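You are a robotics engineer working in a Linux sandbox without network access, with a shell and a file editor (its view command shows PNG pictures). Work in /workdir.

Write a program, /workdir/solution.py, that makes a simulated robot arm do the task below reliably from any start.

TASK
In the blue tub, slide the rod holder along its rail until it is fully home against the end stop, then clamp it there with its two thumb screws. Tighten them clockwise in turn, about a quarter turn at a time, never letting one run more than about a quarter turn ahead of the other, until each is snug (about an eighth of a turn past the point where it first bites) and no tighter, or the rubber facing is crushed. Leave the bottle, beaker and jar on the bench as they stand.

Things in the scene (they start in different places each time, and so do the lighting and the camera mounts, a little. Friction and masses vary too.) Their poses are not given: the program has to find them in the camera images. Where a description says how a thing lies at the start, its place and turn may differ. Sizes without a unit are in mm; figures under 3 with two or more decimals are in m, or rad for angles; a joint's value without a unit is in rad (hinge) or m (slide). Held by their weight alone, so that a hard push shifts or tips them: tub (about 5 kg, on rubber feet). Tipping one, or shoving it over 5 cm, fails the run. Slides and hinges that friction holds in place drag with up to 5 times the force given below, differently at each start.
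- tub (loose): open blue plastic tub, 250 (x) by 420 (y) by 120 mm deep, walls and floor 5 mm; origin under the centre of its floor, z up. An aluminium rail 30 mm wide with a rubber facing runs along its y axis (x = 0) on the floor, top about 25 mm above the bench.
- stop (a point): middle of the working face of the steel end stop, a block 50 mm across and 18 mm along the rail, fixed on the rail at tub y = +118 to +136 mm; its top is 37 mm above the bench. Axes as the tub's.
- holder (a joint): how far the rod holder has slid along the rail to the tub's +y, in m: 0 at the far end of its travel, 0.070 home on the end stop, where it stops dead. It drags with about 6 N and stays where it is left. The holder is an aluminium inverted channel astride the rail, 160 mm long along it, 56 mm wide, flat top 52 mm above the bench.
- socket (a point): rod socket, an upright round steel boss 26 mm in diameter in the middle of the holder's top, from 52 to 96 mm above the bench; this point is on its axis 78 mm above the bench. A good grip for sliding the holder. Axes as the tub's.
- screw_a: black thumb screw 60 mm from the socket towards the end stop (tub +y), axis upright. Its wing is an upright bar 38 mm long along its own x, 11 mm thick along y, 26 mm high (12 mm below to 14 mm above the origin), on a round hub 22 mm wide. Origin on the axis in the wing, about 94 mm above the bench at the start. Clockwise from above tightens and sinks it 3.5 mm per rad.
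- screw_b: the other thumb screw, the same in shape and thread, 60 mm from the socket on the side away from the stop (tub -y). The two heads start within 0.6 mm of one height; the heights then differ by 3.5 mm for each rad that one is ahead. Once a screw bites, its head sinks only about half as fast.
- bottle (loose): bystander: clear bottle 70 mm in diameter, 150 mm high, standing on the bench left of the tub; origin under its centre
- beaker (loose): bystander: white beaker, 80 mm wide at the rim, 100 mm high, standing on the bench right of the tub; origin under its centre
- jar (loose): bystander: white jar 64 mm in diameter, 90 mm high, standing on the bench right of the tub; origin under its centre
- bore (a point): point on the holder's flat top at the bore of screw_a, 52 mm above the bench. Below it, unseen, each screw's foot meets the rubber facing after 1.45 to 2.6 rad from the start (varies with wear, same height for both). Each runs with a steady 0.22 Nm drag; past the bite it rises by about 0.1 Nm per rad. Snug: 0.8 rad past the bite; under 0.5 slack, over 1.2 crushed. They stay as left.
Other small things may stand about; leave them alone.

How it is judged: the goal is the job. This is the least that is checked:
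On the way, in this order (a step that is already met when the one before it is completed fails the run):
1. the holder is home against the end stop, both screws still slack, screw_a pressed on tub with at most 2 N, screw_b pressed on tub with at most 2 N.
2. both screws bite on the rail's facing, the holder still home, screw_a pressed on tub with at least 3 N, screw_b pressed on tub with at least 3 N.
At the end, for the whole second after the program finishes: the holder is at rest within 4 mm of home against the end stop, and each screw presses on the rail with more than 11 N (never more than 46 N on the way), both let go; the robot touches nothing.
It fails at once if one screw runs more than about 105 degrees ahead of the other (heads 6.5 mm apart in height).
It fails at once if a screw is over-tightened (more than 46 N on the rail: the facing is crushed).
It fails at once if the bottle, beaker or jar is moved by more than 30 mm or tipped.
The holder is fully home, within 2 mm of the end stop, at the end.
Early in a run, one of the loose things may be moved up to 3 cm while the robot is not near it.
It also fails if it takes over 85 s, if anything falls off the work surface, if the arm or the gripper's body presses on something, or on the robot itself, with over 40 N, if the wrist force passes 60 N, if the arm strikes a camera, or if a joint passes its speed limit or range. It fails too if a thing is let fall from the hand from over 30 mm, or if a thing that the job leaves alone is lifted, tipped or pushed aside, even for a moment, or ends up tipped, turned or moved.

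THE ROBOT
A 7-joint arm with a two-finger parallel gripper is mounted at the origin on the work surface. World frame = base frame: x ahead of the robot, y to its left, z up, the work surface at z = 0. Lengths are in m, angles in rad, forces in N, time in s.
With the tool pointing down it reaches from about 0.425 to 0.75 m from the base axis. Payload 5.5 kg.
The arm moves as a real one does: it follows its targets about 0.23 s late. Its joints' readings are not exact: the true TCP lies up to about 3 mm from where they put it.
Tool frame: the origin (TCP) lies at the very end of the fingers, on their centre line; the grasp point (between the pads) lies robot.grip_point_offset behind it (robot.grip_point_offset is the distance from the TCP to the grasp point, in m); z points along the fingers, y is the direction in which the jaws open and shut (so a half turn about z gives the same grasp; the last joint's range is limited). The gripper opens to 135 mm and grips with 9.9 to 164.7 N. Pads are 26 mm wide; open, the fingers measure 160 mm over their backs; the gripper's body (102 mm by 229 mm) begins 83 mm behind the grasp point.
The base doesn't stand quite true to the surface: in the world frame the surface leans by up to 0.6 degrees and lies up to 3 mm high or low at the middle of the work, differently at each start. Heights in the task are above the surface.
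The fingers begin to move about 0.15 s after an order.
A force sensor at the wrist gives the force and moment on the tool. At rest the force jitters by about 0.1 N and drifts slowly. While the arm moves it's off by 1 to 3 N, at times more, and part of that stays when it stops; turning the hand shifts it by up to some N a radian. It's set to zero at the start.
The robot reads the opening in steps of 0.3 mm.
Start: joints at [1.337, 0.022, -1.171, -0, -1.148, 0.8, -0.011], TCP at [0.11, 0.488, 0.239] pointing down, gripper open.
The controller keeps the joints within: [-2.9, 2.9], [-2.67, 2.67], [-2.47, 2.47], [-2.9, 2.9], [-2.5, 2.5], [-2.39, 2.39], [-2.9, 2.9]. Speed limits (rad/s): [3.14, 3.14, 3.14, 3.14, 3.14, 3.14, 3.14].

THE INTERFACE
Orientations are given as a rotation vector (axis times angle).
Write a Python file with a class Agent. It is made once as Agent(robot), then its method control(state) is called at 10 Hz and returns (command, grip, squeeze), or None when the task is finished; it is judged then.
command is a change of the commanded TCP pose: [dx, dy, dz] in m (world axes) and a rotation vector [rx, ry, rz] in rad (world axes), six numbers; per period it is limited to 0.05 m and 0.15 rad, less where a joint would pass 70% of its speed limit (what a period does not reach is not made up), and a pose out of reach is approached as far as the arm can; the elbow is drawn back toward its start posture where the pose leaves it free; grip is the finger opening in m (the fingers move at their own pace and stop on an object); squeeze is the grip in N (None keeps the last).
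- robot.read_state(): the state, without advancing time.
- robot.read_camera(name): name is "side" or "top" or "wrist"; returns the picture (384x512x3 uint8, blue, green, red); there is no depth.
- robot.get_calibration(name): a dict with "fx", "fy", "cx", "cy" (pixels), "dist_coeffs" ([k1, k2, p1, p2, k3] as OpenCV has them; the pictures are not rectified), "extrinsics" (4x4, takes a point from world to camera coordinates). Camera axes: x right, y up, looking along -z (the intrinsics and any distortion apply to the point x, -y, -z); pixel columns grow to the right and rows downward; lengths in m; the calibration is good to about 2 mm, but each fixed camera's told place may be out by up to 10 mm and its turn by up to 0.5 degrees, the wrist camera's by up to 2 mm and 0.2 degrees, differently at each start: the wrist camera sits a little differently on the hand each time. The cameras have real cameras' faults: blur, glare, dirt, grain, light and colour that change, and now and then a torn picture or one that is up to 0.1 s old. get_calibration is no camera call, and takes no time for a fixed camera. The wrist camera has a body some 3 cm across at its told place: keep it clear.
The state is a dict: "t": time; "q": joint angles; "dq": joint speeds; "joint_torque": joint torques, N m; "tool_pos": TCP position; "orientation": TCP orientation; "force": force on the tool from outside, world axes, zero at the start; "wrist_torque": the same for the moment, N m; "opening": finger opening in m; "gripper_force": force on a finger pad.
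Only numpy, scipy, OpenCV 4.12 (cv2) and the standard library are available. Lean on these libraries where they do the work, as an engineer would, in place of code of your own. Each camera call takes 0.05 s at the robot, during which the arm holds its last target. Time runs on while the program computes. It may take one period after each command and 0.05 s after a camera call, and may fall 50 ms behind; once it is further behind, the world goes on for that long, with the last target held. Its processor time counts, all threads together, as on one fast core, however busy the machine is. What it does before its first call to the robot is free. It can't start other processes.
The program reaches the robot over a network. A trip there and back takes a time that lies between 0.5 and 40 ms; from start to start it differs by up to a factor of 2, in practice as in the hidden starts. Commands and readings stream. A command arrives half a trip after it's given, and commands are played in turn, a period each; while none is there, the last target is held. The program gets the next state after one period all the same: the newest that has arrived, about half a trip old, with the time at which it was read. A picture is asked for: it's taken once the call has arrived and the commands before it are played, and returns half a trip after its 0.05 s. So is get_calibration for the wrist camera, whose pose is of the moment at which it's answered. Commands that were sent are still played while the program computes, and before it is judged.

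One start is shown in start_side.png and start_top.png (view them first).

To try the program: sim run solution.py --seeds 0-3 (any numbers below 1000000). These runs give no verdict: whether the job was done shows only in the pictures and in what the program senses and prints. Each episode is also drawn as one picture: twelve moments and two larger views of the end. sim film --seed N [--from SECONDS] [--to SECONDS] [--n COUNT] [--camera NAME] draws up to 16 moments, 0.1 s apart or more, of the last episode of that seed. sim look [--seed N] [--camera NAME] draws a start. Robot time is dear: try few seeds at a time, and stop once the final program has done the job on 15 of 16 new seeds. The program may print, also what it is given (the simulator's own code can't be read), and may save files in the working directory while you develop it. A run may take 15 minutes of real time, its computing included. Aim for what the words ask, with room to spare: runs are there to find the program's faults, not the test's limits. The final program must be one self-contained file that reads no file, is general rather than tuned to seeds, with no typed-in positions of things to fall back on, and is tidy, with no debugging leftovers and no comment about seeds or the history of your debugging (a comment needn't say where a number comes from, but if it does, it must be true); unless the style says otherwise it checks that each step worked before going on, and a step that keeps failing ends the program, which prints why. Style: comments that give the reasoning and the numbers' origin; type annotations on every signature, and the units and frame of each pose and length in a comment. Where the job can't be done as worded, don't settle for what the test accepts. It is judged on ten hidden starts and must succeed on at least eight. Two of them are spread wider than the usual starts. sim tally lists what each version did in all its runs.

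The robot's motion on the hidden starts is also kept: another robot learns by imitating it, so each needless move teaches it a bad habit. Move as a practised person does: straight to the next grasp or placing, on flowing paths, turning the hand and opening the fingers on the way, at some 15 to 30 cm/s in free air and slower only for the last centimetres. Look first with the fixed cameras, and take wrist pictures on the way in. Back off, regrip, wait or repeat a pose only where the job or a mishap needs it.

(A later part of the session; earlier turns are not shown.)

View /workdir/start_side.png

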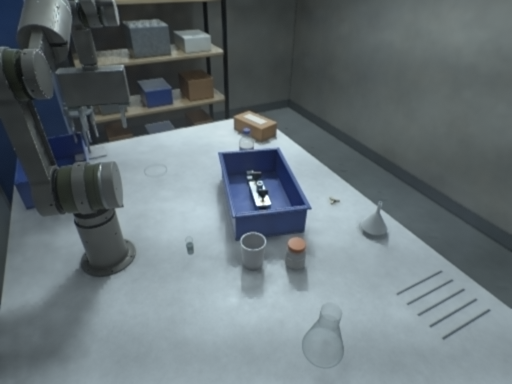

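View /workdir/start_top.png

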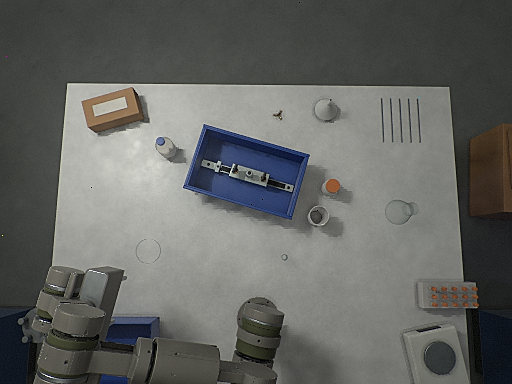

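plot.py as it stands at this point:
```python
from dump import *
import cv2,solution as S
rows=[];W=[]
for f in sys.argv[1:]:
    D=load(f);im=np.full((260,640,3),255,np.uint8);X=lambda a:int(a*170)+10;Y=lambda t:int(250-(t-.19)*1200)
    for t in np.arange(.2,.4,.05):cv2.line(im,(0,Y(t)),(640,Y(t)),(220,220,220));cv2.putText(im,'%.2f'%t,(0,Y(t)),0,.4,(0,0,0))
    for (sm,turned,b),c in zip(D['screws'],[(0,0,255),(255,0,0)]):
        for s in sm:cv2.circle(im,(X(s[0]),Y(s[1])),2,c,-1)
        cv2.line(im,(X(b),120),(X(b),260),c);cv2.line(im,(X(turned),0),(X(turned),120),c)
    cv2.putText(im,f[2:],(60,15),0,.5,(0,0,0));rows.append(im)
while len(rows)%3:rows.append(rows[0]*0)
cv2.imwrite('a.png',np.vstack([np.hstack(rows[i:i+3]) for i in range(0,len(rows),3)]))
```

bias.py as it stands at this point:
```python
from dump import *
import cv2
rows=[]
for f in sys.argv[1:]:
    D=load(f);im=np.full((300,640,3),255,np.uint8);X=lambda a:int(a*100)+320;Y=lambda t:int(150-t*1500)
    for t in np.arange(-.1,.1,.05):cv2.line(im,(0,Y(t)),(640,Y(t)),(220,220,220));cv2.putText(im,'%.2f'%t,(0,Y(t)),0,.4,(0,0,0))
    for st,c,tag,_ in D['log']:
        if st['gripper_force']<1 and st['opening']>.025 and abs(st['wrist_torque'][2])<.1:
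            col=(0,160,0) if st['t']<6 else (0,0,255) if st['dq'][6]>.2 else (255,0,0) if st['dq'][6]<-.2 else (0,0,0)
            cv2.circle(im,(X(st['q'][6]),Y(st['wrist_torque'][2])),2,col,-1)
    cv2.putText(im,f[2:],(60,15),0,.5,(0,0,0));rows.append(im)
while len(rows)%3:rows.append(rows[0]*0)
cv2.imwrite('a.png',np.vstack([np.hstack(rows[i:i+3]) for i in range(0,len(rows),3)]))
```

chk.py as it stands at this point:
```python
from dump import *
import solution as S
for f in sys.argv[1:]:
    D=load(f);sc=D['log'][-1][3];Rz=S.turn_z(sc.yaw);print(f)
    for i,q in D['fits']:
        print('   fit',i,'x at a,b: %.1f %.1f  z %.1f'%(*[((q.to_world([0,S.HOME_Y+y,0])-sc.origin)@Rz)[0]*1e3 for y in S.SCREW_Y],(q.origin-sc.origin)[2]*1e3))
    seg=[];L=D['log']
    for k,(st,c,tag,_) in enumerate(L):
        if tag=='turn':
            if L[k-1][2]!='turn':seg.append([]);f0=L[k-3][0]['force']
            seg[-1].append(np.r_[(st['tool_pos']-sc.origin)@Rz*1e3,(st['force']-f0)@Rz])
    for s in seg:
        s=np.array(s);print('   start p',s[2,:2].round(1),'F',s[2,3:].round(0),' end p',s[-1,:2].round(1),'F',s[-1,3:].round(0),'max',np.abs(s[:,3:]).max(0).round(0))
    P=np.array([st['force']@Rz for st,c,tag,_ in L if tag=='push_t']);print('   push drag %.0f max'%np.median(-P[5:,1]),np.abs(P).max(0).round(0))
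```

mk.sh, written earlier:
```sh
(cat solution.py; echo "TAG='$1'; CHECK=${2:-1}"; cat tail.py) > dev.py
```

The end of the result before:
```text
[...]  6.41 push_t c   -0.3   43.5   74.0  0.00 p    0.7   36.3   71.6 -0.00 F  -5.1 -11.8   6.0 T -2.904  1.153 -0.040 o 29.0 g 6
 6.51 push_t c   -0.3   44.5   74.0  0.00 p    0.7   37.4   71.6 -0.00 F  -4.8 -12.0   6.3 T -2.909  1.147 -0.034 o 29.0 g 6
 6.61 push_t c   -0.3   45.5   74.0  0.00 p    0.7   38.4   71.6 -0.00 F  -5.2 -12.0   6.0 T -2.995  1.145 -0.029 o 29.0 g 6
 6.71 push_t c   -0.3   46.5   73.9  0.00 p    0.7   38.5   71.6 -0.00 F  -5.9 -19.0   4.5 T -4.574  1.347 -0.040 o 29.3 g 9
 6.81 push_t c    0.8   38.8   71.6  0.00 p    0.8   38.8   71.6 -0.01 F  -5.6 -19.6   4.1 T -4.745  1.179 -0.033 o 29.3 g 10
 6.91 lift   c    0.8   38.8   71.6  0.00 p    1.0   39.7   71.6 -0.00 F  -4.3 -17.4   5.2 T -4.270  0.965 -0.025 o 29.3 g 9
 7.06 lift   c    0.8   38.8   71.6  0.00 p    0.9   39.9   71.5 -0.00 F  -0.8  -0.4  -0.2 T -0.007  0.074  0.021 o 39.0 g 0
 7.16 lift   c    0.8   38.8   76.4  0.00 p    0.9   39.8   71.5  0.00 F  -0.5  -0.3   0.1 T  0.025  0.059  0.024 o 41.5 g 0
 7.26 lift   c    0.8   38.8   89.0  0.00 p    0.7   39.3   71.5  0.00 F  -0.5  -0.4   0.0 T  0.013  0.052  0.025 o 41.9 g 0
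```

```bash
cd /workdir; python3 plot.py d/r_c* d/r_d*; md5sum solution.py; sim run solution.py --seeds 200-207 | grep -v drawn
```

View /workdir/a.png

```text
a22a9f0d6205dff591d2739c4583bff1  solution.py
seed 200: ran (30.12 s)
  peaks (forces smoothed over 0.04 s; joint_speed as a share of its limit): {'wrist_N': 23.76, 'joint_speed': 0.51}
  printed:
    Screw a bit at 2.12 rad and is left 0.83 rad past that.
    Screw b bit at 2.10 rad and is left 0.80 rad past that.
    The holder is clamped at home (gap seen: -0.5 mm).
seed 201: ran (33.52 s)
  peaks (forces smoothed over 0.04 s; joint_speed as a share of its limit): {'wrist_N': 22.83, 'joint_speed': 0.53}
  printed:
    Screw a bit at 2.35 rad and is left 0.78 rad past that.
    Screw b bit at 2.31 rad and is left 0.83 rad past that.
    The holder is clamped at home (gap seen: 0.5 mm).
seed 202: ran (30.02 s)
  peaks (forces smoothed over 0.04 s; joint_speed as a share of its limit): {'wrist_N': 23.37, 'joint_speed': 0.52}
  printed:
    Screw a bit at 2.06 rad and is left 0.80 rad past that.
    Screw b bit at 2.15 rad and is left 0.79 rad past that.
    The holder is clamped at home (gap seen: -0.1 mm).
seed 203: ran (37.78 s)
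  peaks (forces smoothed over 0.04 s; joint_speed as a share of its limit): {'wrist_N': 22.99, 'joint_speed': 0.49}
  printed:
    Screw a bit at 2.55 rad and is left 0.93 rad past that.
    Screw b bit at 2.56 rad and is left 0.79 rad past that.
    The holder is clamped at home (gap seen: -0.8 mm).
seed 204: ran (36.83 s)
  peaks (forces smoothed over 0.04 s; joint_speed as a share of its limit): {'wrist_N': 22.73, 'joint_speed': 0.49}
  printed:
    Screw a bit at 2.40 rad and is left 0.77 rad past that.
    Screw b bit at 2.57 rad and is left 0.78 rad past that.
    The holder is clamped at home (gap seen: -0.1 mm).
seed 205: ran (33.62 s)
  peaks (forces smoothed over 0.04 s; joint_speed as a share of its limit): {'wrist_N': 23.37, 'joint_speed': 0.52}
  printed:
    Screw a bit at 2.28 rad and is left 0.78 rad past that.
    Screw b bit at 2.20 rad and is left 0.80 rad past that.
    The holder is clamped at home (gap seen: 0.3 mm).
seed 206: ran (29.82 s)
  peaks (forces smoothed over 0.04 s; joint_speed as a share of its limit): {'wrist_N': 25.93, 'joint_speed': 0.49}
  printed:
    Screw a bit at 1.97 rad and is left 0.79 rad past that.
    Screw b bit at 2.05 rad and is left 0.77 rad past that.
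    The holder is clamped at home (gap seen: -0.4 mm).
seed 207: ran (29.12 s)
  peaks (forces smoothed over 0.04 s; joint_speed as a share of its limit): {'wrist_N': 22.54, 'joint_speed': 0.56}
  printed:
    Screw a bit at 1.90 rad and is left 0.79 rad past that.
    Screw b bit at 1.86 rad and is left 0.78 rad past that.
    The holder is clamped at home (gap seen: -0.4 mm).
8 run
```

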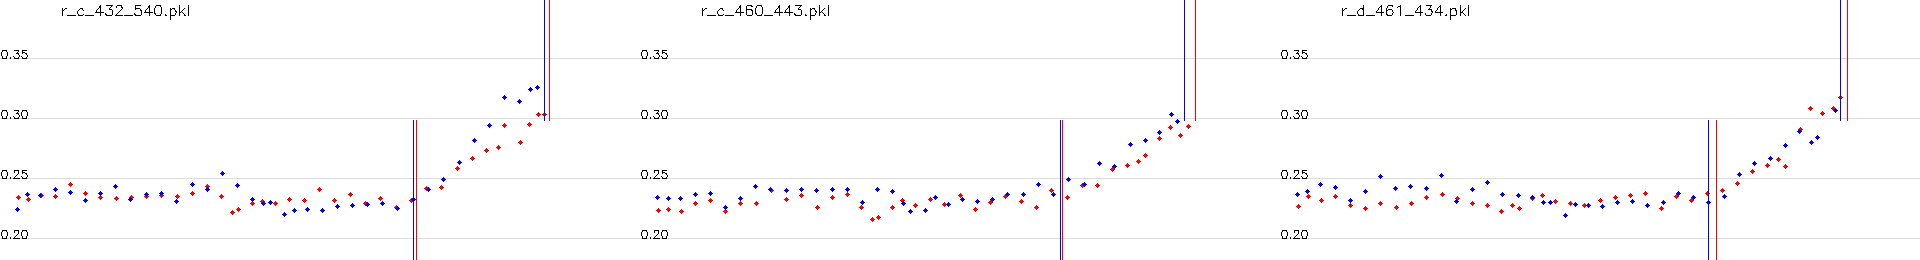

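```bash
cd /workdir; sim run solution.py --seeds 208-215 | grep -v drawn; cp pics/film_*_203.png f203.png; sh mk.sh e 0; sim run dev.py --seeds 203; python3 plot.py d/r_e*; cp a.png a0.png; python3 bias.py d/r_e*; python3 chk.py d/r_e*; python3 -c "
import cv2,numpy as np
cv2.imwrite('a.png',cv2.resize(np.vstack([cv2.imread('a0.png')[:,:640],cv2.imread('a.png')[:,:640]]),None,fx=2,fy=2))"
```

View /workdir/a.png

```text
seed 208: ran (33.87 s)
  peaks (forces smoothed over 0.04 s; joint_speed as a share of its limit): {'wrist_N': 22.91, 'joint_speed': 0.49}
  printed:
    Screw a bit at 2.40 rad and is left 0.79 rad past that.
    Screw b bit at 2.37 rad and is left 0.77 rad past that.
    The holder is clamped at home (gap seen: 1.1 mm).
seed 209: ran (37.97 s)
  peaks (forces smoothed over 0.04 s; joint_speed as a share of its limit): {'wrist_N': 23.48, 'joint_speed': 0.51}
  printed:
    Screw a bit at 2.58 rad and is left 0.81 rad past that.
    Screw b bit at 2.46 rad and is left 0.78 rad past that.
    The holder is clamped at home (gap seen: -0.7 mm).
seed 210: ran (29.72 s)
  peaks (forces smoothed over 0.04 s; joint_speed as a share of its limit): {'wrist_N': 21.85, 'joint_speed': 0.52}
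  printed:
    Screw a bit at 2.12 rad and is left 0.83 rad past that.
    Screw b bit at 2.15 rad and is left 0.82 rad past that.
    The holder is clamped at home (gap seen: -1.2 mm).
seed 211: ran (27.92 s)
  peaks (forces smoothed over 0.04 s; joint_speed as a share of its limit): {'wrist_N': 21.88, 'joint_speed': 0.5}
  printed:
    Screw a bit at 1.55 rad and is left 0.84 rad past that.
    Screw b bit at 1.57 rad and is left 0.79 rad past that.
    The holder is clamped at home (gap seen: -0.7 mm).
seed 212: ran (29.42 s)
  peaks (forces smoothed over 0.04 s; joint_speed as a share of its limit): {'wrist_N': 22.63, 'joint_speed': 0.51}
  printed:
    Screw a bit at 1.88 rad and is left 0.80 rad past that.
    Screw b bit at 1.75 rad and is left 0.78 rad past that.
    The holder is clamped at home (gap seen: -1.2 mm).
seed 213: ran (33.82 s)
  peaks (forces smoothed over 0.04 s; joint_speed as a share of its limit): {'wrist_N': 23.44, 'joint_speed': 0.5}
  printed:
    Screw a bit at 2.27 rad and is left 0.78 rad past that.
    Screw b bit at 2.29 rad and is left 0.79 rad past that.
    The holder is clamped at home (gap seen: 1.4 mm).
seed 214: ran (30.32 s)
  peaks (forces smoothed over 0.04 s; joint_speed as a share of its limit): {'wrist_N': 20.91, 'joint_speed': 0.49}
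  printed:
    Screw a bit at 2.23 rad and is left 0.72 rad past that.
    Screw b bit at 2.25 rad and is left 0.80 rad past that.
    The holder is clamped at home (gap seen: 0.6 mm).
seed 215: ran (36.72 s)
  peaks (forces smoothed over 0.04 s; joint_speed as a share of its limit): {'wrist_N': 24.7, 'joint_speed': 0.49}
  printed:
    Screw a bit at 2.57 rad and is left 0.82 rad past that.
    Screw b bit at 2.48 rad and is left 0.78 rad past that.
    The holder is clamped at home (gap seen: -0.5 mm).
8 run
seed 203: ran (37.78 s)
  peaks (forces smoothed over 0.04 s; joint_speed as a share of its limit): {'wrist_N': 22.99, 'joint_speed': 0.49}
  printed:
    fit t=3.1 [503.5  10.7  -7.6] yaw -0.2019 y -9.4  0.93 1.00 shift 0.0
    fit t=3.8 [503.2  19.1  -1. ] yaw -0.1826 y -9.1  0.87 0.98 shift 0.0
    fit t=4.5 [503.3  19.2  -2.5] yaw -0.1813 y -9.1  0.73 0.98 shift 0.0
    fit t=7.0 [512.6  65.7  -1.9] yaw -0.1778 y 38.5  0.66 0.50 shift 0.0
    Screw a bit at 2.55 rad and is left 0.93 rad past that.
    Screw b bit at 2.56 rad and is left 0.79 rad past that.
    fit t=36.4 [512.2  65.5  -1.5] yaw -0.1841 y 38.8  0.89 0.99 shift 0.0
    The holder is clamped at home (gap seen: -0.8 mm).
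    done t=36.4 wings [-7, -6] slopes [0.088, 0.115] strokes [3, 3] socket [512.5  65.1  -1.9]
    /workdir/d/r_e_505_527.pkl
seed 203 drawn, picture: /workdir/pics/film_36_203.png
1 run
d/r_e_505_527.pkl
   fit 0 x at a,b: 3.1 0.7  z -5.6
   fit 1 x at a,b: -0.7 -0.8  z 1.0
   fit 2 x at a,b: -0.7 -0.7  z -0.5
   fit 3 x at a,b: -0.2 0.2  z 0.0
   fit 4 x at a,b: -0.2 -0.5  z 0.4
   start p [-0.4 98.6] F [  0. -12.   3.]  end p [-0.7 98.3] F [  5. -14.   2.] max [ 6. 14.  4.]
   start p [  0.  -22.1] F [-2. -5.  3.]  end p [ -1.2 -23.3] F [-2. -6.  2.] max [ 3. 16.  3.]
   start p [-0.2 98.3] F [-5.  1.  3.]  end p [-0.1 98.2] F [ 4. -6. -4.] max [7. 6. 4.]
   start p [ -0.5 -21.7] F [-11.   3.   8.]  end p [ -0.7 -22.1] F [ 3. -4. -5.] max [17.  6. 10.]
   start p [ 0.1 98.3] F [ 3. -4. -0.]  end p [-0.2 98.1] F [  4. -10.  -1.] max [ 5. 10.  2.]
   start p [  0.3 -22. ] F [-1. -4.  0.]  end p [  0.1 -22.1] F [-1. -9.  2.] max [ 2. 14.  3.]
   push drag 12 max [ 4. 19. 15.]
```

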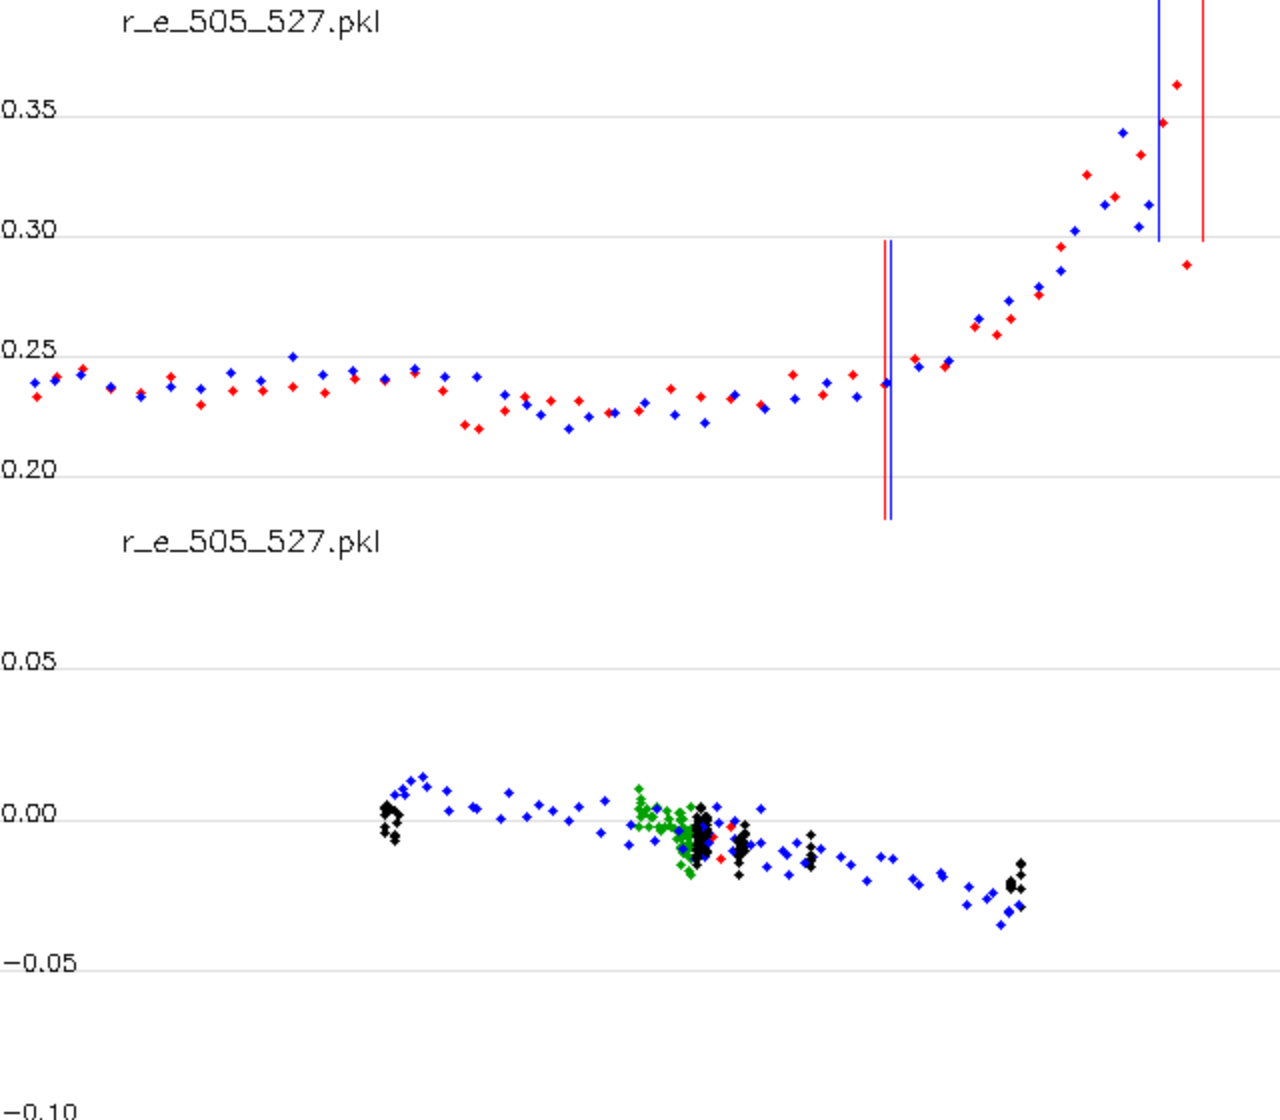

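```bash
cd /workdir; python3 - <<'E'
import cv2,glob,numpy as np
W=[];T=[]
for s in range(200,216):
    f='f203.png' if s==203 else sorted(glob.glob(f'pics/film_*_{s}.png'))[-1]
    im=cv2.imread(f);w=im[735:1035,:500+100].copy();cv2.putText(w,str(s),(5,25),0,.8,(0,255,255),2);W.append(cv2.resize(w,(500,250)))
    T.append(np.hstack([im[40:200,50:300],im[490:650,950:1200]]))
cv2.imwrite('a.png',np.vstack([np.hstack(W[i:i+4]) for i in range(0,16,4)]+[np.hstack(T[i:i+4]) for i in range(0,16,4)]))
E
md5sum solution.py; sim tally | tail -20; sed -n 1,75p solution.py
```

View /workdir/a.png

```text
a22a9f0d6205dff591d2739c4583bff1  solution.py
version 1, probe.py: 1 runs, on seeds 0; peak wrist force 0 N, highest fall 0 mm, largest shift of a thing to be left alone 0 mm
version 2, probe.py: 2 runs, on seeds 1-2; peak wrist force 1 N, highest fall 0 mm, largest shift of a thing to be left alone 0 mm
version 3, exp.py: 1 runs, on seeds 3; peak wrist force 54 N, highest fall 0 mm, largest shift of a thing to be left alone 0 mm
version 4, dev.py: 2 runs, on seeds 5,11; peak wrist force 21 N, highest fall 0 mm, largest shift of a thing to be left alone 0 mm
version 5, dev.py: 4 runs, on seeds 5-6,9-10; peak wrist force 25 N, highest fall 0 mm, largest shift of a thing to be left alone 0 mm
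version 6, dev.py: 1 runs, on seeds 4; peak wrist force 14 N, highest fall 0 mm, largest shift of a thing to be left alone 0 mm
version 7, dev.py: 1 runs, on seeds 4; peak wrist force 23 N, highest fall 0 mm, largest shift of a thing to be left alone 0 mm
version 8, solution.py: 4 runs, on seeds 100-103; peak wrist force 22 N, highest fall 0 mm, largest shift of a thing to be left alone 0 mm
version 9, dev.py: 2 runs, on seeds 102-103; peak wrist force 22 N, highest fall 0 mm, largest shift of a thing to be left alone 0 mm
version 10, dev.py: 1 runs, on seeds 103; peak wrist force 21 N, highest fall 0 mm, largest shift of a thing to be left alone 0 mm
version 11, solution.py as it stands: 16 runs, on seeds 200-215; peak wrist force 26 N, highest fall 0 mm, largest shift of a thing to be left alone 0 mm
version 12, dev.py: 1 runs, on seeds 203; peak wrist force 23 N, highest fall 0 mm, largest shift of a thing to be left alone 0 mm
"""Slide the rod holder home, then tighten its two thumb screws in turn until they are snug.

The top camera finds the tub; wrist pictures taken on the way in locate the holder and the wings.
A finger pushes the socket until the wrist feels the end stop. Each screw's bite is found as the
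kink in its torque against angle, and the screw is left an eighth of a turn past it.

Units are m, rad, N and s. A hand pose is (x, y, z, yaw) of the TCP in the world frame with the
fingers pointing down; at yaw 0 the jaws open along world y and the wrist camera is on the -x side.
"""
from __future__ import annotations

from dataclasses import dataclass, replace
from typing import Any, Generator, Iterator

import cv2
import numpy as np
from scipy.ndimage import map_coordinates
from scipy.optimize import least_squares
from scipy.spatial.transform import Rotation

Array = np.ndarray
State = dict[str, Any]
Steps = Generator[None, None, Any]  # a job that yields once per control period

PERIOD = 0.1  # s

# Sizes from the task description: m, tub frame (y along the rail to the stop, z above the bench).
TUB_SIZE, TUB_RIM_Z = (0.250, 0.420), 0.120
RAIL_HALF_WIDTH, RAIL_Z = 0.015, 0.025
STOP_Y, STOP_HALF_WIDTH, STOP_Z = (0.118, 0.136), 0.025, 0.037
HOLDER_HALF, HOLDER_Z, HOLDER_TRAVEL = (0.028, 0.080), 0.052, 0.070
HOME_Y = STOP_Y[0] - HOLDER_HALF[1]  # of the socket, with the holder home
SOCKET_RADIUS, SOCKET_TOP_Z = 0.013, 0.096
SCREW_Y = (0.060, -0.060)  # screws a and b, from the socket
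WING_HALF, WING_TOP_Z, WING_HEIGHT = (0.019, 0.0055), 0.108, 0.026
# Sizes measured in wrist pictures, m.
SOCKET_HOLE_RADIUS = 0.007
FACING_HALF_WIDTH, FACING_END_Y = 0.010, -0.165
BOLT_Y, BOLT_RADIUS, BOLT_Z = (0.170, -0.180), 0.006, 0.026  # the dark bolts near the rail's ends
# The fingers, m, tool frame: half the pad's width, and the span of the flat tip outside the pad's face.
FINGER_HALF_WIDTH, FINGERTIP_SPAN = 0.013, (0.0045, 0.0105)

# Heights of the TCP above the bench, m.
LOOK_Z = 0.150  # from here the wrist camera sees the whole rail
CLEAR_Z = WING_TOP_Z + 0.014  # for passing over the wings
PUSH_Z = 0.074  # pad on the upper half of the socket; gripper body well above the tub's rim
GRIP_Z = WING_TOP_Z - WING_HEIGHT + 0.005  # pads on the wing, clear of the wider hub below it
# Jaw openings that leave 10 mm to spare on each side, m.
SOCKET_OPENING, WING_OPENING = 0.046, 0.032

# The screws; angles in rad.
PITCH, PITCH_BITTEN = 0.0035, 0.0020  # m/rad, free and (about half) after the bite
BITES = np.arange(1.25, 2.81, 0.02)  # the told 1.45 to 2.6, widened for the uncertain start angle
SNUG = 0.78  # past the bite: the told "eighth of a turn"
SNUG_TOLERANCE = 0.08  # a shortfall this small is not worth another grip
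STROKE = np.pi / 2
MAX_LEAD = 1.38  # plus the 0.17 that the heads may differ by at the start makes a quarter turn
WRIST_LIMIT = 2.55  # the last joint's 2.9, less the base's swing from screw to screw (0.3 at most)


class Mishap(Exception):
    """A step did not work; the message says what was wrong."""


def turn_z(angle: float) -> Array:
    """3x3 rotation by `angle` (rad) about z."""
    c, s = np.cos(angle), np.sin(angle)
    return np.array([[c, -s, 0.0], [s, c, 0.0], [0.0, 0.0, 1.0]])


def wrap(angle: float, period: float = 2 * np.pi) -> float:
    """The equivalent of `angle` (rad) nearest to zero."""
    return (angle + period / 2) % period - period / 2
```

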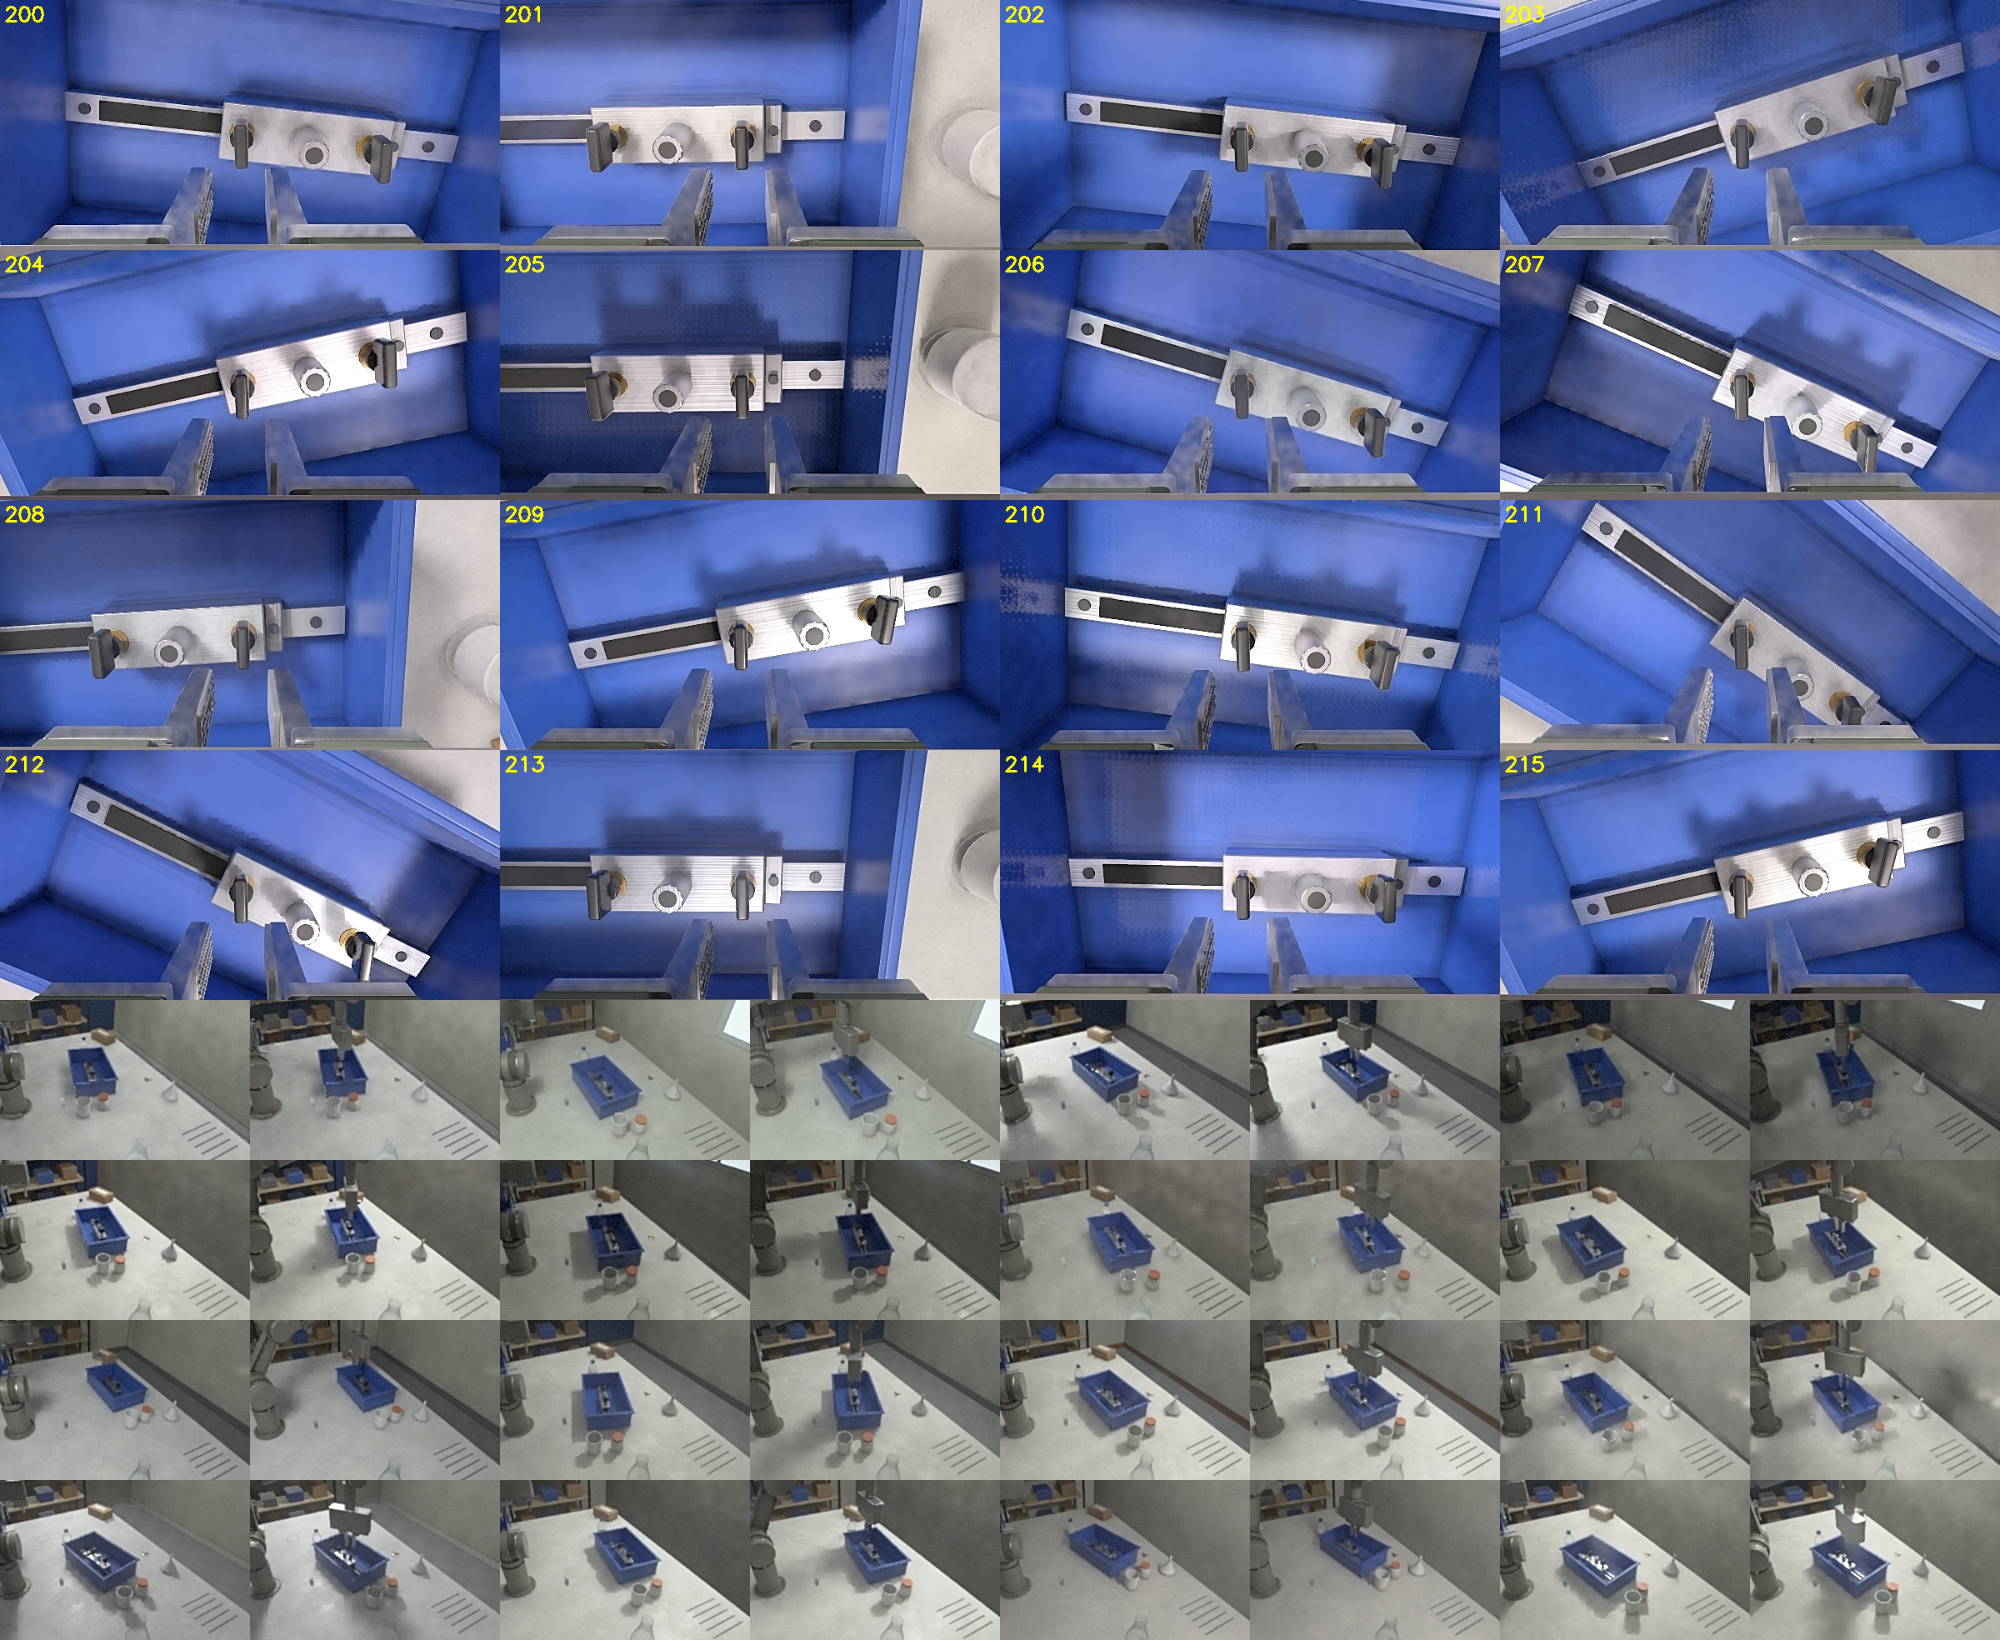

